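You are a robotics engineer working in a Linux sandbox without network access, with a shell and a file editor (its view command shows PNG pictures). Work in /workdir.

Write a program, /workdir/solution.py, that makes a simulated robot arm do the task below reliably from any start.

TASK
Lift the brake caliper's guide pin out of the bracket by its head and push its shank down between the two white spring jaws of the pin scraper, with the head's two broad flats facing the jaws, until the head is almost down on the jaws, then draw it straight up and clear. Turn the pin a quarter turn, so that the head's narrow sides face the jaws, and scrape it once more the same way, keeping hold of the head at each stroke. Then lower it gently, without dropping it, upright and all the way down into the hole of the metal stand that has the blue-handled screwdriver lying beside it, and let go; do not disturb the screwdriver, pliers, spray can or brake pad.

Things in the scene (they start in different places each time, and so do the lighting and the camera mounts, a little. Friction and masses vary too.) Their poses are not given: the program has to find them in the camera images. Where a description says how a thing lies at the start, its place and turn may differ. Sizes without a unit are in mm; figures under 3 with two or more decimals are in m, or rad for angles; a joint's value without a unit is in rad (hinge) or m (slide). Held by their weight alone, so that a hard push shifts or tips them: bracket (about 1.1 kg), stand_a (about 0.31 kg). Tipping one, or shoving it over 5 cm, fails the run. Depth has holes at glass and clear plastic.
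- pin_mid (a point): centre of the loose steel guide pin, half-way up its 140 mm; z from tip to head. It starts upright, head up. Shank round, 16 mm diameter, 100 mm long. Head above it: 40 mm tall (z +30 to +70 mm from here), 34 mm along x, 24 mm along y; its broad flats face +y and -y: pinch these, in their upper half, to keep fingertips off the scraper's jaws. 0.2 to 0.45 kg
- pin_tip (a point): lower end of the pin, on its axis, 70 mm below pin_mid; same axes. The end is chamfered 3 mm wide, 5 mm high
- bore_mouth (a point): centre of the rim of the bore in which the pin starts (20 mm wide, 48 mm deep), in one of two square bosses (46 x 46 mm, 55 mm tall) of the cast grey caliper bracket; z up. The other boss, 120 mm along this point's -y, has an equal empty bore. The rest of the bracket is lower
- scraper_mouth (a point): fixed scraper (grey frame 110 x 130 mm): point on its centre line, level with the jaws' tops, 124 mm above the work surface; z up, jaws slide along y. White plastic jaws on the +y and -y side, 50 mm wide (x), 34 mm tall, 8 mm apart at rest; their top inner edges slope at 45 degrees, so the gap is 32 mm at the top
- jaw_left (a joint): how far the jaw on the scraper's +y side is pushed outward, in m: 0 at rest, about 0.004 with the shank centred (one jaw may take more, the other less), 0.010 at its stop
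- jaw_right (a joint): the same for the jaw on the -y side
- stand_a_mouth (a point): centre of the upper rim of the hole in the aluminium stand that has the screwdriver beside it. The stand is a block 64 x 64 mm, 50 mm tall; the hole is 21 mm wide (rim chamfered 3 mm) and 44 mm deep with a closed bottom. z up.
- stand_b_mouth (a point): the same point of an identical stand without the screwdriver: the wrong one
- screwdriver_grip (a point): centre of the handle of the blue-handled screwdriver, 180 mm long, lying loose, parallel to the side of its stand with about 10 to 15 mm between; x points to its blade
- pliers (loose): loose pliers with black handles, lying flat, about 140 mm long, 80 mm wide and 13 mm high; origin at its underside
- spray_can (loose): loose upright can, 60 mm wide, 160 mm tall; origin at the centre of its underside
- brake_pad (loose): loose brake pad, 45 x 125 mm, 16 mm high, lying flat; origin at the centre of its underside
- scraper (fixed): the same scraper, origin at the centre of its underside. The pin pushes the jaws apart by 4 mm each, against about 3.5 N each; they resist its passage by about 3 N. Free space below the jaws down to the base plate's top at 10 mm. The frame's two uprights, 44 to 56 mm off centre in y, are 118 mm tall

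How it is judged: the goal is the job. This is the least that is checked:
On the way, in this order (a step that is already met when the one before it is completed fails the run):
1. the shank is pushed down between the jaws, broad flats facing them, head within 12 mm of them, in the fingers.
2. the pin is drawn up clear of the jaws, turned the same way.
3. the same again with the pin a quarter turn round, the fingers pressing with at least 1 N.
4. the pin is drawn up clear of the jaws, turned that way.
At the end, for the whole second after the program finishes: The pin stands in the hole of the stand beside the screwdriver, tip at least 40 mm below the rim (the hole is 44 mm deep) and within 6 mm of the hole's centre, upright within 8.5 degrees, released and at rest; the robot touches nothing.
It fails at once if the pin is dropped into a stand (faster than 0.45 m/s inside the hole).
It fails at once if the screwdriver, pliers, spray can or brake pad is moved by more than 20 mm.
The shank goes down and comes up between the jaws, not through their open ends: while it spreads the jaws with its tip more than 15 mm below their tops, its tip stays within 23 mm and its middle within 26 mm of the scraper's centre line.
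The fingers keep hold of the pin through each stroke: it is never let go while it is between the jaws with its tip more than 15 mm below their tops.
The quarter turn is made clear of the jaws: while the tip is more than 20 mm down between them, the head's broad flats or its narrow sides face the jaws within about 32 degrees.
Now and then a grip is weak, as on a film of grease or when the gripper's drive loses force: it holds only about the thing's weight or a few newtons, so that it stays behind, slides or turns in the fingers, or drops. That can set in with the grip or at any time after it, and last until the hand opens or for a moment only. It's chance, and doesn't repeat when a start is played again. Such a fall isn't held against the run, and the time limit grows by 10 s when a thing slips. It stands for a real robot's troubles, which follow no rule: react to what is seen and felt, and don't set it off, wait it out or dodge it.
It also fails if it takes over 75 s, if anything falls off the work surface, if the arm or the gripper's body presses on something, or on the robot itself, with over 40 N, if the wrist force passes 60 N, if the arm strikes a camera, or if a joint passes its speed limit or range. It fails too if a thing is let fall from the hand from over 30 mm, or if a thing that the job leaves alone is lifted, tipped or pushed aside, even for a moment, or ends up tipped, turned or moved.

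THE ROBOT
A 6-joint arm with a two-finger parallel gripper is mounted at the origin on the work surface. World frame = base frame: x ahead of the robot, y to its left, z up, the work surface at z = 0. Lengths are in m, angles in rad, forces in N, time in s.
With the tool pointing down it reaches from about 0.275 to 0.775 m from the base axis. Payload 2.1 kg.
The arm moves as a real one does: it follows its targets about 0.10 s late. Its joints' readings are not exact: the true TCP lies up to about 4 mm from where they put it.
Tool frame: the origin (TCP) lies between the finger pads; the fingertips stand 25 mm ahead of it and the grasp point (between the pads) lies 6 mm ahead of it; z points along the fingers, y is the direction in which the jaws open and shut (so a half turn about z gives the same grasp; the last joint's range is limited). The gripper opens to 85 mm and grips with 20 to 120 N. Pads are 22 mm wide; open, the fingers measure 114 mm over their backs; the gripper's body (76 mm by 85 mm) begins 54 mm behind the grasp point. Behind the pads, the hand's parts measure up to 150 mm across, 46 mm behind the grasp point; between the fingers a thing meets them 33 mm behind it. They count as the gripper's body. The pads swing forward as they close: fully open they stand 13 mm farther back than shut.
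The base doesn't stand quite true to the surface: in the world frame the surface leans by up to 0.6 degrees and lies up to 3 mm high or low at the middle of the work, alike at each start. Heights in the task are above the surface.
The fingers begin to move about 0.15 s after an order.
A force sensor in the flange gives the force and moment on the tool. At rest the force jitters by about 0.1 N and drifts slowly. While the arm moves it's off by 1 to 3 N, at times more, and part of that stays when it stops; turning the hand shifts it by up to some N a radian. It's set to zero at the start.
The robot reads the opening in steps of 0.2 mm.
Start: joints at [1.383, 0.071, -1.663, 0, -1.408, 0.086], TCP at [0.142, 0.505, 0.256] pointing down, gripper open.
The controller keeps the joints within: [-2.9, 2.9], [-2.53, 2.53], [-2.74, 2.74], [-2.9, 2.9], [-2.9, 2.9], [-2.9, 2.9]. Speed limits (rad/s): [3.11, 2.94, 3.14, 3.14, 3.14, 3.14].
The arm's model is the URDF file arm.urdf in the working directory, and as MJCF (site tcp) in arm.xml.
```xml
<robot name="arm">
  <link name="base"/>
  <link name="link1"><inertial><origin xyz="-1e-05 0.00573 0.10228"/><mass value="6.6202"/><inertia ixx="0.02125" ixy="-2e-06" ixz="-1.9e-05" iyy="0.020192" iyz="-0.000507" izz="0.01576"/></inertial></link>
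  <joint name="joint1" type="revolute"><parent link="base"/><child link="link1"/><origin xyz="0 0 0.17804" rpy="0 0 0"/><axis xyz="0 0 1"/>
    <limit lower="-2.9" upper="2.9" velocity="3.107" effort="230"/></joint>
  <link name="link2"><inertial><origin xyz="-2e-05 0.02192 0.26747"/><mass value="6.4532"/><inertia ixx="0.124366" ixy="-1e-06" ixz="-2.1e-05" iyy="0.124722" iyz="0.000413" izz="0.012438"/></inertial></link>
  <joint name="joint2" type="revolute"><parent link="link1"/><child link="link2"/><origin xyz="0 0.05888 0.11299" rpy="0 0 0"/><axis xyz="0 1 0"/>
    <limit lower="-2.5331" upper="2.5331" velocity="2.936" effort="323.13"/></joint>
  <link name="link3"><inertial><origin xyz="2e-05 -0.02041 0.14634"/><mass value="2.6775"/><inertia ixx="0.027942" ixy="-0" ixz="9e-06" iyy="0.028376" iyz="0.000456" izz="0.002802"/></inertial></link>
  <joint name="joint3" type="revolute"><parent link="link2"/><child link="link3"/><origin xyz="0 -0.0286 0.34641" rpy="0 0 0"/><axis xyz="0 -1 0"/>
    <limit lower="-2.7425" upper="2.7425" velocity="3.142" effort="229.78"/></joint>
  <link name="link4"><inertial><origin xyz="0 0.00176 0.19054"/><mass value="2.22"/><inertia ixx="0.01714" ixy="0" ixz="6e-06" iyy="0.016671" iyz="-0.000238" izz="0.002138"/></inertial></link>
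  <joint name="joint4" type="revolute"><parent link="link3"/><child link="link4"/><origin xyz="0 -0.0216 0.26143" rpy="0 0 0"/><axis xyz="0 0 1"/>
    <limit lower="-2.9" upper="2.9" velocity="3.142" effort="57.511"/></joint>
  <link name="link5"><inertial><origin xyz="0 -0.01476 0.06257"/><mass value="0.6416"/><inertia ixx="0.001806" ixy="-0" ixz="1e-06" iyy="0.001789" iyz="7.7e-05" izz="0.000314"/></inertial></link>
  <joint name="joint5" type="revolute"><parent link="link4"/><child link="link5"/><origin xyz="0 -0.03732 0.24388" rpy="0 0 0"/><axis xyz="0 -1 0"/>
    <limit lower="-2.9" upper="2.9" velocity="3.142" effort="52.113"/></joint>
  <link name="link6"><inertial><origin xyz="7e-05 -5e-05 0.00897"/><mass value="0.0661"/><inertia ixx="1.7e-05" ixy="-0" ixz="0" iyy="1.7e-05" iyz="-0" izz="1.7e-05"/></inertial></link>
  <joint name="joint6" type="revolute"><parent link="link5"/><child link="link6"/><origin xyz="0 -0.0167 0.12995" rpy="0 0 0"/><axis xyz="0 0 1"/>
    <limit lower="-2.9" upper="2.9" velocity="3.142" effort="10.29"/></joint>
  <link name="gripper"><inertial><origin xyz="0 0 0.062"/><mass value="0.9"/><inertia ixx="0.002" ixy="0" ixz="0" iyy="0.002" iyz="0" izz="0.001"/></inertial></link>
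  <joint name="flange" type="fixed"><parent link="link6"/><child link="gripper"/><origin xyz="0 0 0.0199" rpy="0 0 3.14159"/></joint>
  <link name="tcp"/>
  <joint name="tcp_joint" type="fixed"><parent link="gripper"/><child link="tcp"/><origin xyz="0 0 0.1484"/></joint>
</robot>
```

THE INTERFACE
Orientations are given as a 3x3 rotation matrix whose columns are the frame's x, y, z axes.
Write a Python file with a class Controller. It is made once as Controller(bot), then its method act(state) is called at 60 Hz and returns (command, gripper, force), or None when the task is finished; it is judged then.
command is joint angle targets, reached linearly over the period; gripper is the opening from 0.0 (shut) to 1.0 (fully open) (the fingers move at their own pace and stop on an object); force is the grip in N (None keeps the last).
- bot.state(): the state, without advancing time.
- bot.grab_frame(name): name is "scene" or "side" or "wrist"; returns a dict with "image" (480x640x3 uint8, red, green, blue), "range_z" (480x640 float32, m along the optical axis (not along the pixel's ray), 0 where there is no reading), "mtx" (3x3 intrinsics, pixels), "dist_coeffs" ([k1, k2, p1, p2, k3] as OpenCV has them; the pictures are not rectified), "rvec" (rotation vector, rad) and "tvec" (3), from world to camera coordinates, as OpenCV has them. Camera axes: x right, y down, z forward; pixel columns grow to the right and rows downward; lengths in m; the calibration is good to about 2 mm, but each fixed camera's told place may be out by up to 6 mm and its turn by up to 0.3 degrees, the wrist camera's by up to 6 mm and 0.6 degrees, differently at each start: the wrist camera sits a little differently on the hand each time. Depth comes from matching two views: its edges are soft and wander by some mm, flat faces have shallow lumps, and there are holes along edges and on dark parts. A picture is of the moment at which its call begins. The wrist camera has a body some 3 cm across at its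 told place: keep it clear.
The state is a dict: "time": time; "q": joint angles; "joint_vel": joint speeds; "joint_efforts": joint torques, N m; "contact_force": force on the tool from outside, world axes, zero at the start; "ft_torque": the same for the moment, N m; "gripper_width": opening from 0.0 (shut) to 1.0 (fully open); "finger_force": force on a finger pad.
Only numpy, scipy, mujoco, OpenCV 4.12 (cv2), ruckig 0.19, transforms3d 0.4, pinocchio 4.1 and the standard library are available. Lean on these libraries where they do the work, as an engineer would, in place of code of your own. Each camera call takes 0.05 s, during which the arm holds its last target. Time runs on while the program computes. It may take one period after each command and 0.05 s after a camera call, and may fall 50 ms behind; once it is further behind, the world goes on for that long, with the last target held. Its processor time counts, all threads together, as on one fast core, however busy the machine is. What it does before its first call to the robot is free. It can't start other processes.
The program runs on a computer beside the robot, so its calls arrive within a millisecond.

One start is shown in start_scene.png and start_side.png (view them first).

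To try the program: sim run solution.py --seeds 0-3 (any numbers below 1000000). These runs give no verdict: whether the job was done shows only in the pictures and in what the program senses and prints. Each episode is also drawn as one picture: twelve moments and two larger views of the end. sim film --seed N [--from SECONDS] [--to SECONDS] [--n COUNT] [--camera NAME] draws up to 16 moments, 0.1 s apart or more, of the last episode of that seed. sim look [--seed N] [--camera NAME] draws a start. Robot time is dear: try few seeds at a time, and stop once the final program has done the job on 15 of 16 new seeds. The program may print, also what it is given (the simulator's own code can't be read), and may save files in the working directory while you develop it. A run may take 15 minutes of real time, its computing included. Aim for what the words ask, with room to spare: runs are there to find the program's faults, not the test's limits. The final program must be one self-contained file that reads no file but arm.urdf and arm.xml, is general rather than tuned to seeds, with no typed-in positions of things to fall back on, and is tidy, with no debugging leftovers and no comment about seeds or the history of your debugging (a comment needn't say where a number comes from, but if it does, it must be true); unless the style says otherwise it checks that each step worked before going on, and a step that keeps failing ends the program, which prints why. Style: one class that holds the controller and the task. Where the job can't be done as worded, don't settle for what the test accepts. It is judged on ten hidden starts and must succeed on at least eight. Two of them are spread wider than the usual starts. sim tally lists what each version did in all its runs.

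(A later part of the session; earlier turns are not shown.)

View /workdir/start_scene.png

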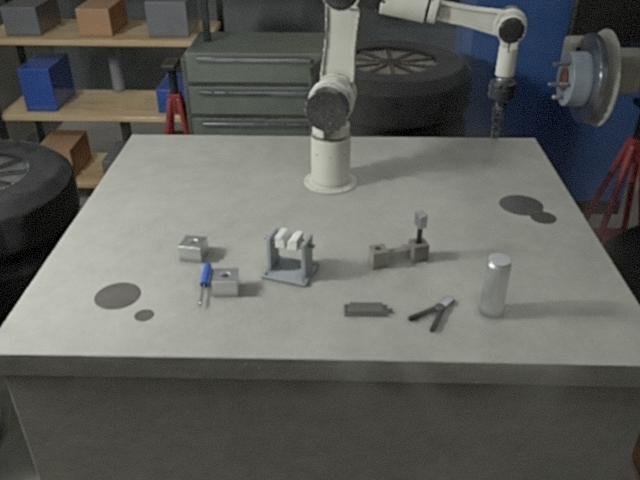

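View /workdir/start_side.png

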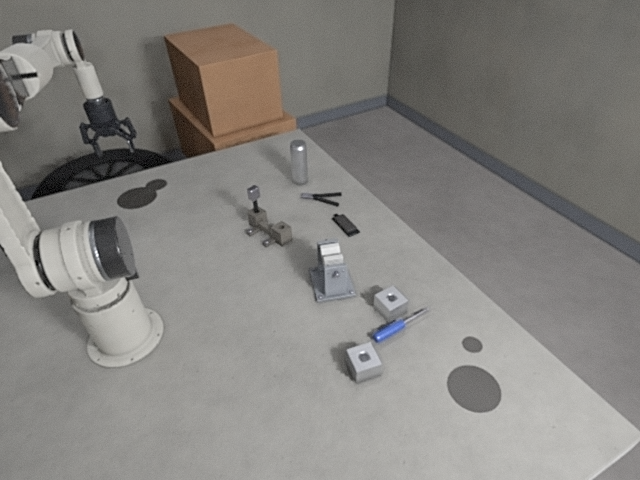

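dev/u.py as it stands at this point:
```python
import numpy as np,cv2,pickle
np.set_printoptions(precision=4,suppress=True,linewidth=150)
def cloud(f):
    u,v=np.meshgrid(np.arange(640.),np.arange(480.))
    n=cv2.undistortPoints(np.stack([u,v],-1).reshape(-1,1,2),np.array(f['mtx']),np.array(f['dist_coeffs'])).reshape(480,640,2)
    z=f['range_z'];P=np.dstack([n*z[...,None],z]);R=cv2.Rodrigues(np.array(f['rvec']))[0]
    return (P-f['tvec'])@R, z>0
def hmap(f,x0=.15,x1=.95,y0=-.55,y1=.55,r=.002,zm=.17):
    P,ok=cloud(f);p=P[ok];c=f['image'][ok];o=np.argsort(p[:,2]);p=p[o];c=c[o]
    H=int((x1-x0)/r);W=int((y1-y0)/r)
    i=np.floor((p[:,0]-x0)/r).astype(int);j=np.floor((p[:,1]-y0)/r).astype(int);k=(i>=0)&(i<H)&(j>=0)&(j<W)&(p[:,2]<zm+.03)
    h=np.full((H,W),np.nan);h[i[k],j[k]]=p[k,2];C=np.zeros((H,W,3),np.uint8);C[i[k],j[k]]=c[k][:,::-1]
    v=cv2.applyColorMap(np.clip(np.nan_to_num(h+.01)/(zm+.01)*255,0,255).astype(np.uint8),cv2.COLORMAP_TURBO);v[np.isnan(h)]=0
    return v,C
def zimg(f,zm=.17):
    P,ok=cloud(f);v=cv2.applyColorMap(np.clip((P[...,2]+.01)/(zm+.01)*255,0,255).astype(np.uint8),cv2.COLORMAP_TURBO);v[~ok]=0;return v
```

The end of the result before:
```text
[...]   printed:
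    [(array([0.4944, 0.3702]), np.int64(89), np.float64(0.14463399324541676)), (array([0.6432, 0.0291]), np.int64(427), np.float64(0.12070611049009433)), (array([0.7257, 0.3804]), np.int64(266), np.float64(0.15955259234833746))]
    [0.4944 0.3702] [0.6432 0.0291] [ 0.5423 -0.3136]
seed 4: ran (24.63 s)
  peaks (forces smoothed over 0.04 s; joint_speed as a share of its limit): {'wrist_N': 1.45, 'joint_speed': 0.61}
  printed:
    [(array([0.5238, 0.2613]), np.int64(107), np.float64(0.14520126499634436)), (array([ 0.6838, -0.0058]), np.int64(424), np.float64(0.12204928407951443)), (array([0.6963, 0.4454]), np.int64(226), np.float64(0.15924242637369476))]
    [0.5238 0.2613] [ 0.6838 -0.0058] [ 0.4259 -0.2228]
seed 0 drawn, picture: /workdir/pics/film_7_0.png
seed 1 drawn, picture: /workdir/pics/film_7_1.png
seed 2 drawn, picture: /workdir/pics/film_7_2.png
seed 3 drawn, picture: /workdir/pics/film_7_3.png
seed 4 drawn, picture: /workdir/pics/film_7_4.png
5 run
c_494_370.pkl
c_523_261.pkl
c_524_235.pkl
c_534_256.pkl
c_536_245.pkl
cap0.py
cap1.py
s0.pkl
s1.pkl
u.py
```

```bash
cd /workdir/dev; python3 -c "
from u import *
L,tr=pickle.load(open('c_524_235.pkl','rb'))
def pr(i,zm=.17): return np.vstack([L[i][1]['image'][...,::-1],zimg(L[i][1],zm)])
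cv2.imwrite('../m.png',np.hstack([pr(3,.4),pr(5),pr(6)]))
cv2.imwrite('../m2.png',np.hstack([pr(7),pr(10),pr(13)]))"
```

View /workdir/m.png

View /workdir/m2.png

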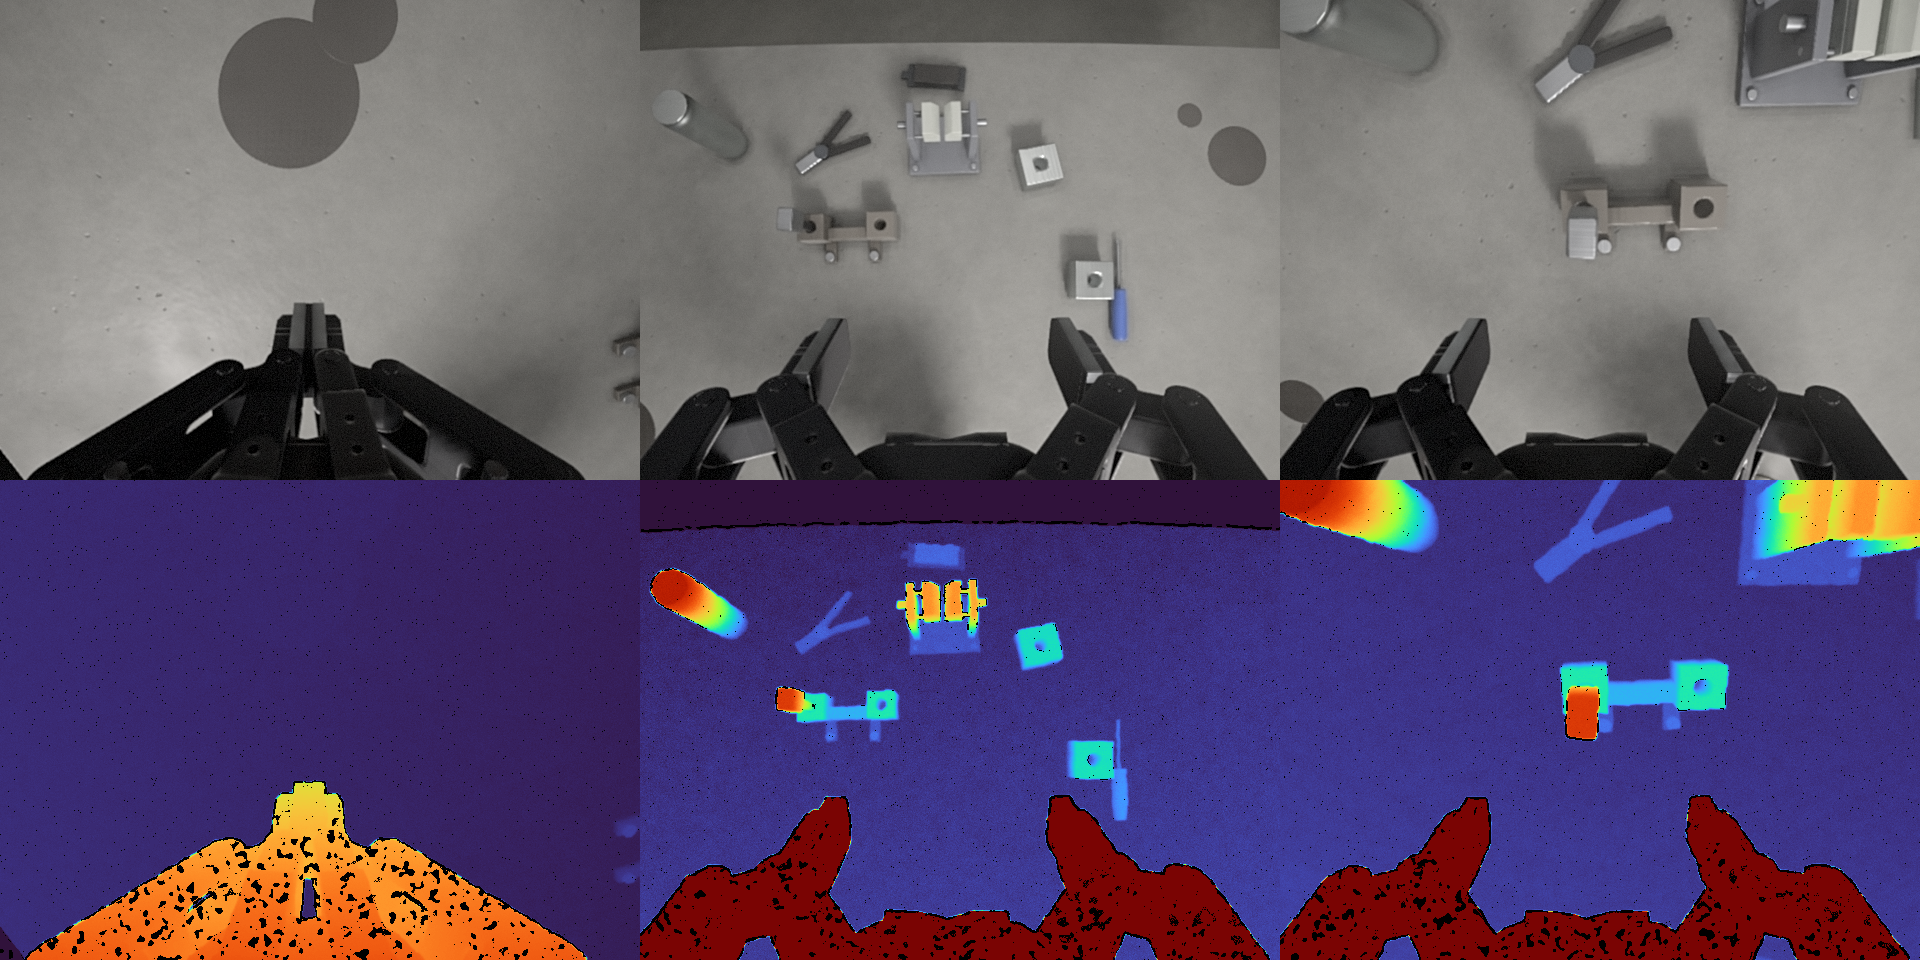

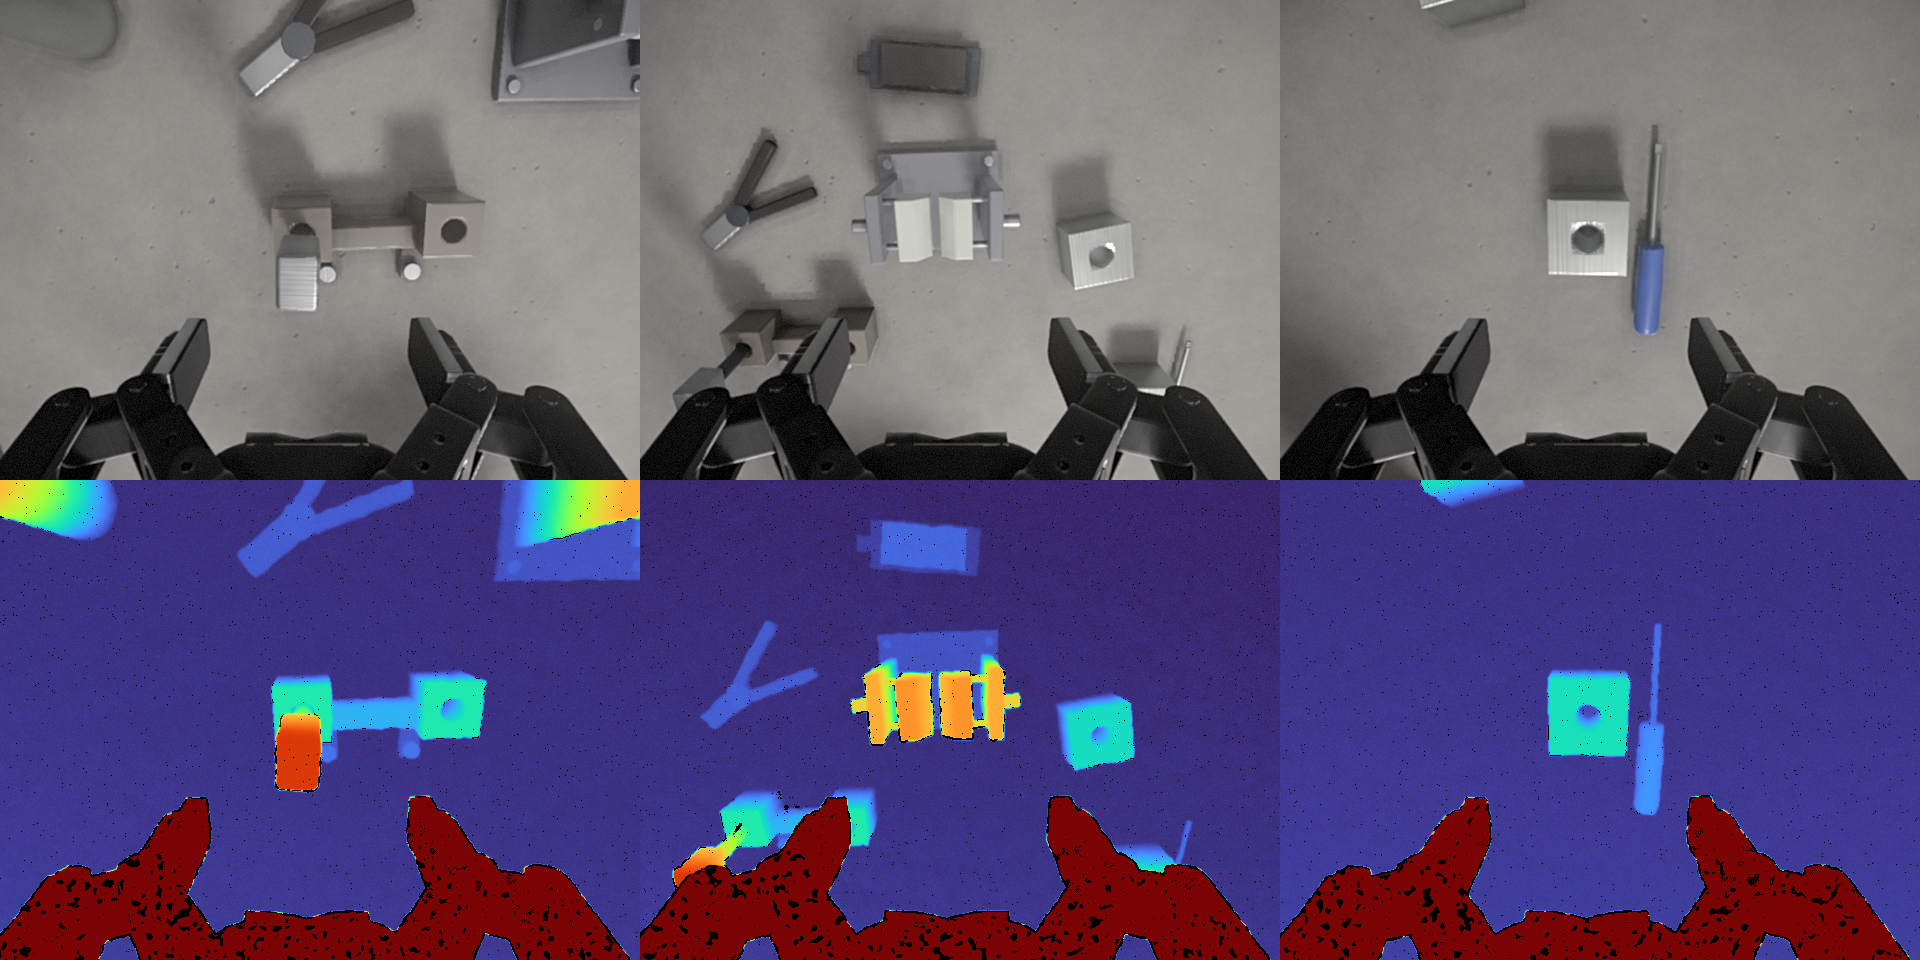

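```bash
cd /workdir/dev; cat > a1.py <<'E'
from u import *
import glob
from scipy import ndimage as ndi
def plane(P,ok):
    p=P[::4,::4][ok[::4,::4]];p=p[abs(p[:,2])<.025];A=np.c_[p[:,:2],np.ones(len(p))];w=np.ones(len(p),bool)
    for t in(.008,.004,.003,.003):
        c=np.linalg.lstsq(A[w],p[w,2],rcond=None)[0];h=p[:,2]-A@c;w=abs(h)<t
    return c,h[w].std()
for fn in sorted(glob.glob('c_*.pkl')):
    L,tr=pickle.load(open(fn,'rb'));print(fn)
    for tag,f in L[2:]:
        P,ok=cloud(f);c,sd=plane(P,ok);H=P[...,2]-P[...,:2]@c[:2]-c[2];t,R=f['tcp']
        s=f'{tag:6s} z={t[2]:.2f} slope {np.degrees(c[:2]).round(2)} z0 {(t[:2]@c[:2]+c[2])*1e3:5.1f} sd {sd*1e3:.1f}'
        if tag in('pin','scr','sta'):
            h={'pin':.147,'scr':.124,'sta':.05}[tag];k=ok&(np.linalg.norm(P[...,:2]-t[:2],axis=2)<.075)
            h=np.median(H[k&(abs(H-h)<.003)]);k&=abs(H-h)<.003
            r=cv2.minAreaRect((P[k][:,:2]*1e3).astype('f4'))
            s+=f' h {h*1e3:.1f} c {(P[k].mean(0)*1e3).round(1)} rect {np.round(r[1],1)} {r[2]:.1f}'
        elif tag!='over':
            T=(P-t)@R;k=ok&(T[...,2]<.04)&(T[...,2]>-.005)&(abs(T[...,0])<.02)
            q=T[k];s+=f' w {f["st"]["gripper_width"]*85:.1f} fing x {np.percentile(q[:,0],[50,90])*1e3} y {np.percentile(q[:,1],[1,99])*1e3} z {np.percentile(q[:,2],[90,99])*1e3}'
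        print(s)
E
python3 a1.py; python3 -c "
from u import *
L,tr=pickle.load(open('c_524_235.pkl','rb'))
for st,q,g in tr[:200:6]+tr[200::25]: print(round(st['time'],2),g,round(st['gripper_width']*85,1),round(st['finger_force'],1),st['contact_force'].round(2),st['ft_torque'].round(3),(q-st['q']).round(4))"
```

```text
c_494_370.pkl
start  z=0.26 slope [-0.67  0.08] z0   2.7 sd 0.8 w 85.0 fing x [ 6.9048 12.4586] y [-68.898   63.5672] z [ 8.6655 28.1262]
shut   z=0.26 slope [-0.67  0.09] z0   2.7 sd 0.8 w 0.0 fing x [11.9912 12.9123] y [-22.4738  37.9115] z [15.709  27.2922]
half   z=0.26 slope [-0.67  0.09] z0   2.7 sd 0.8 w 51.0 fing x [ 8.6308 12.7569] y [-45.9344  43.0839] z [14.945  31.5326]
over   z=0.50 slope [-0.42  0.07] z0   1.5 sd 1.1
pin    z=0.28 slope [-0.41  0.28] z0  -0.1 sd 0.8 h 146.7 c [501.  376.9 146.6] rect [22.4 32.9] 78.3
pin    z=0.20 slope [-0.42  0.29] z0  -0.0 sd 0.8 h 146.8 c [500.6 376.5 146.6] rect [ 39.1 116.8] 1.6
pin    z=0.20 slope [-0.62 -0.09] z0  -0.1 sd 0.7 h 146.8 c [497.3 380.2 146.6] rect [ 39.3 126.6] 87.4
scr    z=0.35 slope [-0.42  0.21] z0  -1.1 sd 0.9 h 123.5 c [651.6  48.5 122.3] rect [49.7 59.8] 1.2
scr    z=0.27 slope [-0.43  0.21] z0  -1.1 sd 0.8 h 123.7 c [650.8  48.7 122.4] rect [50.6 60.1] 1.2
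scr    z=0.27 slope [-0.64 -0.17] z0  -1.1 sd 0.8 h 123.6 c [647.7  51.7 122.2] rect [48.8 84.1] 0.5
sta    z=0.28 slope [-0.47  0.15] z0  -0.2 sd 0.8 h 49.6 c [ 544.  -314.6   49.4] rect [64.3 62.3] 11.4
sta    z=0.20 slope [-0.46  0.14] z0  -0.1 sd 0.8 h 49.7 c [ 544.1 -314.7   49.5] rect [64.5 63.3] 10.9
sta    z=0.20 slope [-0.69 -0.23] z0  -0.2 sd 0.8 h 49.7 c [ 540.4 -311.3   49.5] rect [64.3 64.6] 10.8
c_523_261.pkl
start  z=0.26 slope [-0.55  0.04] z0  -4.9 sd 0.8 w 85.0 fing x [ 7.9832 12.9669] y [-67.4286  60.1796] z [13.7382 32.1502]
shut   z=0.26 slope [-0.54  0.04] z0  -4.9 sd 0.8 w 0.0 fing x [12.4378 13.3076] y [-38.0657  40.3914] z [21.835 33.794]
half   z=0.26 slope [-0.55  0.04] z0  -4.9 sd 0.8 w 51.0 fing x [ 9.046  13.1509] y [-50.027   49.8264] z [20.4527 35.017 ]
over   z=0.50 slope [-0.43 -0.17] z0  -5.6 sd 1.1
pin    z=0.28 slope [-0.42  0.13] z0  -7.9 sd 0.8 h 146.9 c [536.6 265.5 138.8] rect [22.8 33.5] 40.3
pin    z=0.20 slope [-0.42  0.13] z0  -7.8 sd 0.8 h 146.9 c [536.6 265.  138.9] rect [115.8  64.6] 82.6
pin    z=0.20 slope [-0.49 -0.13] z0  -7.8 sd 0.8 h 146.9 c [533.  269.6 138.9] rect [128.8  68.8] 0.6
scr    z=0.35 slope [-0.44  0.07] z0  -9.1 sd 0.9 h 123.6 c [696.7   5.3 114.3] rect [58.4 50.1] 89.5
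scr    z=0.27 slope [-0.44  0.07] z0  -9.0 sd 0.8 h 123.8 c [697.    4.9 114.5] rect [60.5 50.3] 89.2
scr    z=0.27 slope [-0.51 -0.19] z0  -9.0 sd 0.8 h 123.7 c [693.7   9.  114.4] rect [60.9 49.3] 89.3
sta    z=0.28 slope [-0.48  0.02] z0  -6.9 sd 0.8 h 49.7 c [ 432.5 -223.8   42.7] rect [62.8 63.5] 88.5
sta    z=0.20 slope [-0.48  0.03] z0  -6.8 sd 0.8 h 49.8 c [ 432.3 -223.2   42.8] rect [63.1 64.7] 88.1
sta    z=0.20 slope [-0.55 -0.24] z0  -6.8 sd 0.8 h 49.8 c [ 428.7 -219.6   42.9] rect [65.  63.7] 88.4
c_524_235.pkl
start  z=0.26 slope [-0.55  0.06] z0   0.9 sd 0.8 w 85.0 fing x [4.2292 9.7782] y [-68.5882  65.6861] z [10.4343 30.2941]
shut   z=0.26 slope [-0.55  0.06] z0   0.9 sd 0.8 w 0.0 fing x [ 8.903  10.0765] y [-21.6052  21.1821] z [16.953  29.6424]
half   z=0.26 slope [-0.55  0.06] z0   0.9 sd 0.8 w 51.0 fing x [5.6784 9.8376] y [-52.7243  39.2677] z [16.2546 35.1236]
over   z=0.50 slope [-0.42 -0.11] z0  -1.5 sd 1.1
pin    z=0.28 slope [-0.4   0.14] z0  -2.1 sd 0.8 h 146.9 c [529.1 246.5 144.7] rect [22.4 33.1] 86.8
pin    z=0.20 slope [-0.4   0.14] z0  -2.0 sd 0.7 h 146.9 c [529.3 246.3 144.8] rect [81.3 35.2] 79.4
pin    z=0.20 slope [-0.5  -0.11] z0  -2.0 sd 0.7 h 146.9 c [524.6 243.  144.8] rect [31.2 81.7] 68.3
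scr    z=0.35 slope [-0.42  0.08] z0  -3.3 sd 0.9 h 123.6 c [688.3  19.9 120.1] rect [50.1 58.3] 1.4
scr    z=0.27 slope [-0.42  0.08] z0  -3.2 sd 0.8 h 123.7 c [688.   19.4 120.3] rect [50.4 59.3] 2.8
scr    z=0.27 slope [-0.53 -0.16] z0  -3.2 sd 0.8 h 123.7 c [684.   16.3 120.2] rect [48.6 60.9] 1.7
sta    z=0.28 slope [-0.46  0.03] z0  -1.2 sd 0.8 h 49.7 c [ 434.7 -237.2   48.5] rect [63.4 65. ] 88.5
sta    z=0.20 slope [-0.47  0.04] z0  -1.1 sd 0.7 h 49.8 c [ 434.2 -237.3   48.6] rect [62.7 64.7] 89.2
sta    z=0.20 slope [-0.56 -0.21] z0  -1.1 sd 0.7 h 49.8 c [ 429.8 -240.5   48.7] rect [65.1 62.8] 89.3
c_534_256.pkl
start  z=0.26 slope [-0.09  0.11] z0  -1.5 sd 0.8 w 85.0 fing x [2.713 7.545] y [-62.6697  63.7413] z [10.9036 29.2489]
shut   z=0.26 slope [-0.09  0.1 ] z0  -1.5 sd 0.8 w 0.0 fing x [6.5324 7.7355] y [-18.9752  18.2269] z [18.5058 29.5064]
half   z=0.26 slope [-0.09  0.11] z0  -1.5 sd 0.8 w 51.0 fing x [3.4888 7.4943] y [-45.019   49.2114] z [17.3889 31.1737]
over   z=0.50 slope [-0.26 -0.34] z0  -5.4 sd 1.1
pin    z=0.28 slope [-0.24 -0.29] z0  -4.7 sd 0.8 h 147.2 c [535.3 257.2 142.4] rect [24.2 32.7] 48.8
pin    z=0.20 slope [-0.24 -0.29] z0  -4.4 sd 0.8 h 147.1 c [534.9 257.1 142.6] rect [ 46.5 122.6] 3.7
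pin    z=0.20 slope [-0.08  0.06] z0  -4.4 sd 0.8 h 147.2 c [537.4 257.5 142.6] rect [24.2 33.6] 47.2
scr    z=0.35 slope [-0.27 -0.36] z0  -4.4 sd 0.9 h 123.9 c [483.8 -74.4 119.3] rect [59.4 49.5] 73.7
scr    z=0.27 slope [-0.26 -0.36] z0  -4.2 sd 0.8 h 124.0 c [483.  -73.9 119.5] rect [59.4 50.4] 73.3
scr    z=0.27 slope [-0.1  -0.01] z0  -4.2 sd 0.8 h 123.9 c [486.9 -72.9 119.6] rect [61. 49.] 73.2
sta    z=0.28 slope [-0.3  -0.39] z0  -4.9 sd 0.8 h 49.8 c [ 578.6 -324.    44.9] rect [64.6 63.9] 2.2
sta    z=0.20 slope [-0.29 -0.4 ] z0  -4.6 sd 0.8 h 49.8 c [ 578.7 -323.1   45.3] rect [65.2 63.8] 2.8
sta    z=0.20 slope [-0.14 -0.06] z0  -4.6 sd 0.8 h 49.9 c [ 581.7 -322.8   45.3] rect [63.2 65.1] 3.8
c_536_245.pkl
start  z=0.26 slope [-0.87  0.19] z0   2.3 sd 0.8 w 85.0 fing x [4.2173 9.0791] y [-59.4275  68.7074] z [ 8.9391 26.331 ]
shut   z=0.26 slope [-0.87  0.19] z0   2.3 sd 0.8 w 0.0 fing x [8.2005 9.2753] y [-21.6264  18.4258] z [16.2328 32.4326]
half   z=0.26 slope [-0.87  0.19] z0   2.3 sd 0.8 w 51.0 fing x [5.08   9.1637] y [-39.4536  53.5398] z [15.4123 29.863 ]
over   z=0.50 slope [-0.38  0.22] z0  -0.2 sd 1.1
pin    z=0.28 slope [-0.36  0.48] z0  -0.8 sd 0.8 h 146.6 c [542.4 251.3 145.8] rect [22.7 33. ] 72.2
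pin    z=0.20 slope [-0.37  0.48] z0  -0.8 sd 0.7 h 146.6 c [542.4 250.6 145.7] rect [123.9  43.5] 87.2
pin    z=0.20 slope [-0.85 -0.08] z0  -0.8 sd 0.8 h 146.7 c [543.9 252.6 145.6] rect [27.2 85.5] 62.3
scr    z=0.35 slope [-0.39  0.41] z0  -1.4 sd 0.9 h 123.6 c [644.4 -34.6 122.1] rect [58.9 49.3] 67.2
scr    z=0.27 slope [-0.39  0.41] z0  -1.4 sd 0.8 h 123.6 c [644.5 -34.3 122.1] rect [59.2 50.6] 67.5
scr    z=0.27 slope [-0.87 -0.14] z0  -1.4 sd 0.8 h 123.7 c [645.6 -34.  121.7] rect [59.3 50.1] 68.0
sta    z=0.28 slope [-0.4   0.39] z0  -0.7 sd 0.8 h 49.6 c [ 544.8 -151.8   48.8] rect [62.9 64.9] 81.9
sta    z=0.20 slope [-0.41  0.4 ] z0  -0.7 sd 0.7 h 49.7 c [ 544.8 -152.3   48.9] rect [63.  65.2] 82.6
sta    z=0.20 slope [-0.88 -0.16] z0  -0.7 sd 0.7 h 49.7 c [ 545.9 -151.2   48.9] rect [64.7 63.8] 83.3
0.0 1.0 85.0 0.0 [0. 0. 0.] [0.006 0.004 0.002] [0. 0. 0. 0. 0. 0.]
0.25 0 85.0 0.0 [-0.04  0.01 -0.25] [ 0.004 -0.008 -0.004] [-0. -0.  0.  0. -0.  0.]
0.35 0 79.5 0.0 [-0.04  0.14  0.22] [-0.005 -0.     0.008] [ 0.  0.  0. -0. -0.  0.]
0.45 0 65.9 0.0 [-0.02  0.04  0.26] [ 0.004  0.002 -0.002] [-0. -0. -0.  0.  0. -0.]
0.55 0 51.5 0.0 [-0.03  0.02  0.22] [ 0.003  0.002 -0.003] [ 0.  0. -0.  0.  0.  0.]
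0.65 0 35.9 0.0 [0.01 0.09 0.04] [ 0.001  0.004 -0.002] [-0.  0. -0. -0.  0.  0.]
0.75 0 20.1 0.0 [-0.02  0.26 -0.13] [ 0.002 -0.001  0.004] [ 0.  0. -0. -0.  0.  0.]
0.85 0 4.6 0.0 [-0.05  0.07  0.14] [ 0.004  0.005 -0.008] [ 0.  0. -0.  0.  0.  0.]
0.95 0 0.0 0.0 [ 0.04 -0.05 -0.04] [-0.001  0.002  0.003] [ 0. -0. -0. -0.  0.  0.]
1.05 0 0.0 0.0 [ 0.04 -0.05 -0.03] [ 0.008  0.006 -0.001] [ 0. -0.  0. -0. -0. -0.]
1.15 0 0.0 0.0 [-0.    0.12  0.07] [-0.007 -0.001  0.002] [ 0.  0. -0. -0. -0. -0.]
1.25 0 0.0 0.0 [ 0.05 -0.11  0.14] [ 0.001  0.004 -0.001] [-0.  0. -0. -0.  0. -0.]
1.35 0 0.0 0.0 [ 0.02 -0.1   0.01] [-0.003 -0.002  0.008] [ 0.  0. -0. -0.  0. -0.]
1.45 0 0.0 0.0 [ 0.04  0.09 -0.08] [ 0.002 -0.004  0.002] [ 0. -0.  0. -0.  0. -0.]
1.55 0 0.0 0.0 [ 0.15 -0.06  0.11] [0.004 0.001 0.002] [ 0.  0.  0. -0.  0.  0.]
1.65 0 0.0 0.0 [-0.01  0.13  0.07] [ 0.007 -0.004 -0.005] [-0.  0.  0. -0. -0.  0.]
1.8 0.6 0.0 0.0 [-0.01 -0.07  0.24] [0.005 0.002 0.002] [ 0.  0. -0. -0.  0.  0.]
1.9 0.6 5.9 0.0 [0.21 0.02 0.02] [ 0.    -0.005  0.009] [ 0. -0.  0.  0.  0.  0.]
2.0 0.6 20.8 0.0 [ 0.01 -0.04  0.12] [-0.    -0.005 -0.003] [ 0.  0.  0. -0.  0.  0.]
2.1 0.6 35.7 0.0 [0.03 0.07 0.52] [0.002 0.    0.005] [ 0.  0. -0.  0.  0.  0.]
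2.2 0.6 49.9 0.0 [ 0.02 -0.02  0.19] [ 0.004 -0.004 -0.004] [ 0.  0. -0. -0. -0.  0.]
2.3 0.6 51.0 0.0 [ 0.17  0.15 -0.02] [ 0.002  0.003 -0.008] [ 0.  0.  0.  0. -0.  0.]
2.4 0.6 51.0 0.0 [-0.19  0.03  0.18] [-0.005 -0.002  0.   ] [ 0.  0.  0. -0.  0.  0.]
2.5 0.6 51.0 0.0 [-0.03  0.04  0.13] [-0.005 -0.004  0.005] [ 0.  0.  0. -0.  0.  0.]
2.6 0.6 51.0 0.0 [-0.03 -0.02 -0.14] [ 0.002 -0.002  0.001] [ 0.  0.  0. -0.  0. -0.]
2.7 0.6 51.0 0.0 [-0.13  0.18  0.14] [-0.003  0.001  0.005] [-0.  0.  0. -0. -0.  0.]
2.8 0.6 51.0 0.0 [-0.05  0.07  0.02] [-0.002  0.     0.005] [-0.  0.  0. -0.  0.  0.]
2.9 0.6 51.0 0.0 [-0.04  0.08 -0.09] [-0.003 -0.006  0.   ] [ 0.  0.  0. -0. -0.  0.]
3.05 1 51.0 0.0 [-0.06  0.09  0.07] [ 0.002 -0.006  0.   ] [-0.0002 -0.0006 -0.0005 -0.0001 -0.      0.0003]
3.15 1 56.9 0.0 [0.08 0.39 0.28] [ 0.014 -0.005  0.005] [-0.0015 -0.0043 -0.0031 -0.0008 -0.0002  0.0018]
3.25 1 70.9 0.0 [ 0.4   0.77 -0.69] [ 0.014  0.011 -0.001] [-0.0037 -0.0104 -0.0069 -0.0023 -0.0006  0.0043]
3.35 1 83.9 0.0 [-0.78  0.12 -0.19] [0.018 0.012 0.005] [-0.0061 -0.0174 -0.0119 -0.0033 -0.0014  0.0076]
3.45 1 85.0 0.0 [-0.36  0.84  0.24] [ 0.019  0.015 -0.002] [-0.0091 -0.0251 -0.0175 -0.0047 -0.002   0.0114]
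3.55 1 85.0 0.0 [-0.4   0.95 -0.76] [0.017 0.021 0.004] [-0.0126 -0.0334 -0.023  -0.0063 -0.0032  0.0153]
3.58 1 85.0 0.0 [-0.9   0.36 -1.31] [0.009 0.02  0.015] [-0.014  -0.0362 -0.0247 -0.0069 -0.0037  0.0166]
4.0 1 85.0 0.0 [-2.18  0.13 -1.18] [-0.016  0.078  0.022] [-0.0378 -0.0623 -0.0314 -0.0129 -0.0157  0.0227]
4.42 1 85.0 0.0 [-3.79 -1.85 -0.14] [-0.057  0.137  0.002] [-0.0739 -0.0434 -0.005  -0.009  -0.0175 -0.0002]
4.83 1 85.0 0.0 [-6.48 -1.04 -0.72] [-0.056  0.19  -0.01 ] [-0.0877  0.0046  0.0258  0.0078  0.001  -0.0205]
5.25 1 85.0 0.0 [-8.42  0.15 -2.73] [-0.025  0.239 -0.027] [-0.0483  0.0206  0.0263  0.0099  0.0065 -0.0096]
5.67 1 85.0 0.0 [-9.   -0.21 -1.92] [-0.006  0.256 -0.045] [-0.0094  0.007   0.0075  0.0028  0.0019 -0.0014]
6.08 1 85.0 0.0 [-9.39  0.3  -1.8 ] [ 0.012  0.268 -0.038] [-0.001   0.0007  0.0004  0.0001  0.0001 -0.0001]
6.55 1 85.0 0.0 [-9.27  0.48 -1.15] [-0.026  0.271 -0.039] [ 0.0168  0.0109 -0.004  -0.0052  0.0024  0.0145]
6.97 1 85.0 0.0 [-10.16   0.4   -0.26] [-0.015  0.221 -0.052] [0.0406 0.0655 0.0123 0.0004 0.0112 0.0439]
7.38 1 85.0 0.0 [-8.87 -0.01 -0.59] [ 0.022  0.09  -0.042] [0.0175 0.0738 0.0428 0.0148 0.0024 0.0202]
7.8 1 85.0 0.0 [-7.69  0.37  0.31] [ 0.028  0.017 -0.037] [-0.0002  0.0039  0.0076  0.0028 -0.0019  0.0017]
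8.22 1 85.0 0.0 [-7.41  0.29 -0.03] [ 0.001  0.038 -0.033] [-0.0004  0.0011  0.0004  0.0002 -0.0002 -0.    ]
8.68 1 85.0 0.0 [-7.3   0.42 -1.06] [ 0.003  0.036 -0.035] [-0.      0.0137 -0.0256  0.0001  0.0381 -0.    ]
9.1 1 85.0 0.0 [-7.67  0.1  -0.02] [-0.006  0.034 -0.039] [ 0.      0.     -0.0003 -0.0001  0.0002 -0.    ]
9.57 1 85.0 0.0 [-7.04  0.06  0.44] [-0.004  0.038 -0.024] [ 0.      0.0002 -0.0003 -0.0001  0.     -0.073 ]
9.98 1 85.0 0.0 [-3.46 -0.65 -0.31] [-0.005  0.017 -0.   ] [ 0.      0.0002 -0.0003 -0.0001  0.     -0.1828]
10.4 1 85.0 0.0 [ 0.87  0.47 -0.11] [-0.     0.009 -0.012] [ 0.      0.0002 -0.0003 -0.0001  0.     -0.0975]
10.82 1 85.0 0.0 [1.49 1.35 0.03] [ 0.002 -0.008 -0.023] [ 0.      0.0002 -0.0003 -0.0001  0.     -0.0008]
11.28 1 85.0 0.0 [ 1.26  1.39 -1.38] [-0.007 -0.    -0.015] [ 0.     -0.0113  0.021  -0.0001 -0.0285  0.0997]
11.7 1 85.0 0.0 [-1.74 -0.77  0.09] [-0.004  0.015  0.009] [ 0.      0.0011  0.0015 -0.0001 -0.0041  0.0127]
12.12 1 85.0 0.0 [-1.47 -0.64 -0.28] [0.008 0.017 0.006] [-0.0038  0.001   0.0026 -0.0001 -0.0013  0.0036]
12.53 1 85.0 0.0 [-3.67 -0.68  0.51] [0.029 0.038 0.009] [-0.0516  0.0259  0.0444 -0.0001 -0.019   0.0571]
12.95 1 85.0 0.0 [-5.28 -0.66  1.26] [-0.035  0.012 -0.018] [-0.0359  0.0458  0.0723 -0.0001 -0.0269  0.0605]
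13.37 1 85.0 0.0 [-7.06  0.06  0.22] [-0.023  0.025 -0.026] [ 0.0017 -0.0008  0.002  -0.0001 -0.0012  0.0023]
13.83 1 85.0 0.0 [-7.24  0.2  -0.04] [ 0.002  0.034 -0.03 ] [-0.0003 -0.0009 -0.0089 -0.0001  0.0077 -0.0001]
14.25 1 85.0 0.0 [-7.8  -0.48  0.09] [-0.009  0.035 -0.034] [-0.0003  0.0016 -0.0131 -0.0001  0.017  -0.0001]
14.72 1 85.0 0.0 [-7.78  0.22  0.14] [ 0.002  0.037 -0.027] [-0.0003  0.0004 -0.0009 -0.0001  0.0001 -0.0002]
15.13 1 85.0 0.0 [-6.78 -0.64  0.29] [-0.009  0.026 -0.019] [-0.0003  0.     -0.0003 -0.0001  0.     -0.1104]
15.55 1 85.0 0.0 [-2.99 -0.71  0.23] [-0.01   0.009  0.01 ] [-0.0003  0.     -0.0003 -0.0001  0.     -0.1804]
15.97 1 85.0 0.0 [0.79 0.66 0.61] [ 0.005 -0.007 -0.008] [-0.0003  0.     -0.0003 -0.0001  0.     -0.0599]
16.38 1 85.0 0.0 [1.32 1.34 0.2 ] [ 0.002 -0.006 -0.01 ] [-0.0003  0.     -0.0001  0.      0.0001 -0.0001]
16.85 1 85.0 0.0 [ 1.12  0.74 -0.8 ] [ 0.004 -0.006 -0.003] [-0.     -0.0007  0.0074  0.     -0.007   0.167 ]
17.27 1 85.0 0.0 [-1.55 -0.56 -0.25] [-0.009  0.004  0.006] [-0.     -0.0011  0.0012  0.     -0.0008  0.0018]
17.68 1 85.0 0.0 [-1.48 -0.18 -0.15] [ 0.006 -0.015  0.006] [-0.007  -0.0169 -0.0224  0.      0.0059  0.0121]
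18.1 1 85.0 0.0 [-1.4  -0.66  0.14] [ 0.015 -0.013  0.007] [-0.04   -0.0617 -0.0746  0.      0.0138  0.0543]
18.52 1 85.0 0.0 [-6.19 -0.42  1.13] [-0.018  0.044 -0.005] [-0.0518 -0.0363 -0.0409  0.      0.0029  0.0402]
18.93 1 85.0 0.0 [-7.62 -0.78  0.45] [-0.038  0.069 -0.039] [-0.0087 -0.0022 -0.0042  0.      0.0004  0.0062]
19.35 1 85.0 0.0 [-7.34  0.22 -0.11] [-0.001  0.036 -0.04 ] [-0.0007 -0.0002 -0.0002  0.      0.     -0.    ]
19.82 1 85.0 0.0 [-6.6  -0.36  0.4 ] [-0.003  0.034 -0.031] [-0.0005  0.0168 -0.0322  0.      0.0458 -0.    ]
20.23 1 85.0 0.0 [-7.67  0.49 -0.08] [-0.001  0.035 -0.026] [-0.0002 -0.0002  0.0002  0.      0.0002 -0.    ]
20.7 1 85.0 0.0 [-7.15  0.04  0.73] [-0.004  0.03  -0.034] [-0.      0.0002  0.0002  0.      0.     -0.0547]
21.12 1 85.0 0.0 [-4.37 -0.6   0.06] [-0.012  0.016 -0.002] [-0.      0.0002  0.0002  0.      0.     -0.1789]
21.53 1 85.0 0.0 [-0.13  0.64  0.56] [ 0.009 -0.014 -0.003] [-0.      0.0002  0.0002  0.      0.     -0.1159]
21.95 1 85.0 0.0 [1.12 1.37 0.01] [ 0.002 -0.001 -0.007] [-0.      0.0002  0.0001  0.      0.     -0.002 ]
22.42 1 85.0 0.0 [ 1.25  0.97 -1.16] [ 0.004 -0.014 -0.005] [-0.     -0.0075  0.0112  0.     -0.0183  0.0582]
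22.83 1 85.0 0.0 [-1.05 -0.41  1.37] [-0.007  0.007 -0.001] [-0.      0.0003  0.0034  0.     -0.0087  0.0295]
```

```bash
cd /workdir/dev; cat > a2.py <<'E'
from u import *
import glob
ims=[]
for fn in sorted(glob.glob('c_*.pkl')):
    L,tr=pickle.load(open(fn,'rb'));f=L[3][1];P,ok=cloud(f);t,R=f['tcp'];T=(P-t)@R*1e3
    k=ok&(T[...,2]<45)&(T[...,2]>-15)&(abs(T[...,0])<25);q=T[k]
    im=np.zeros((900,360,3),np.uint8)
    for x,y,z in q:
        cv2.circle(im,(int(180+x*6),int(280-z*6)),1,(255,255,255));cv2.circle(im,(int(180+y*6),int(650-z*6)),1,(0,255,0))
    im[-150:]=cv2.resize(f['image'][290:340,250:370],None,fx=3,fy=3);ims.append(im)
    q=q[q[:,2]>2];x=np.median(q[abs(q[:,1]-np.median(q[:,1]))<6,0]);w=q[abs(q[:,0]-x)<1.2];z=np.percentile(w[:,2],99);w2=w[w[:,2]>z-20]
    print(fn,x,np.mean(np.percentile(w2[:,1],[3,97])),w2[:,1].mean(),z)
cv2.imwrite('../m.png',np.hstack(ims))
E
python3 a2.py
```

View /workdir/m.png

```text
c_494_370.pkl 12.608488035364198 0.5450516760446824 0.5570760501074812 19.09147743359202
c_523_261.pkl 12.97939011763586 0.23613730990431003 0.2290013579787889 26.749892653208374
c_524_235.pkl 9.763139794977445 -3.552518513483971 -3.51866514085187 21.44416088352341
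c_534_256.pkl 7.435113151736688 1.2711324328506346 1.3202550605270806 23.328521404065167
c_536_245.pkl 8.89790144546246 2.215308657003399 2.170860237143744 19.757100524630626
```

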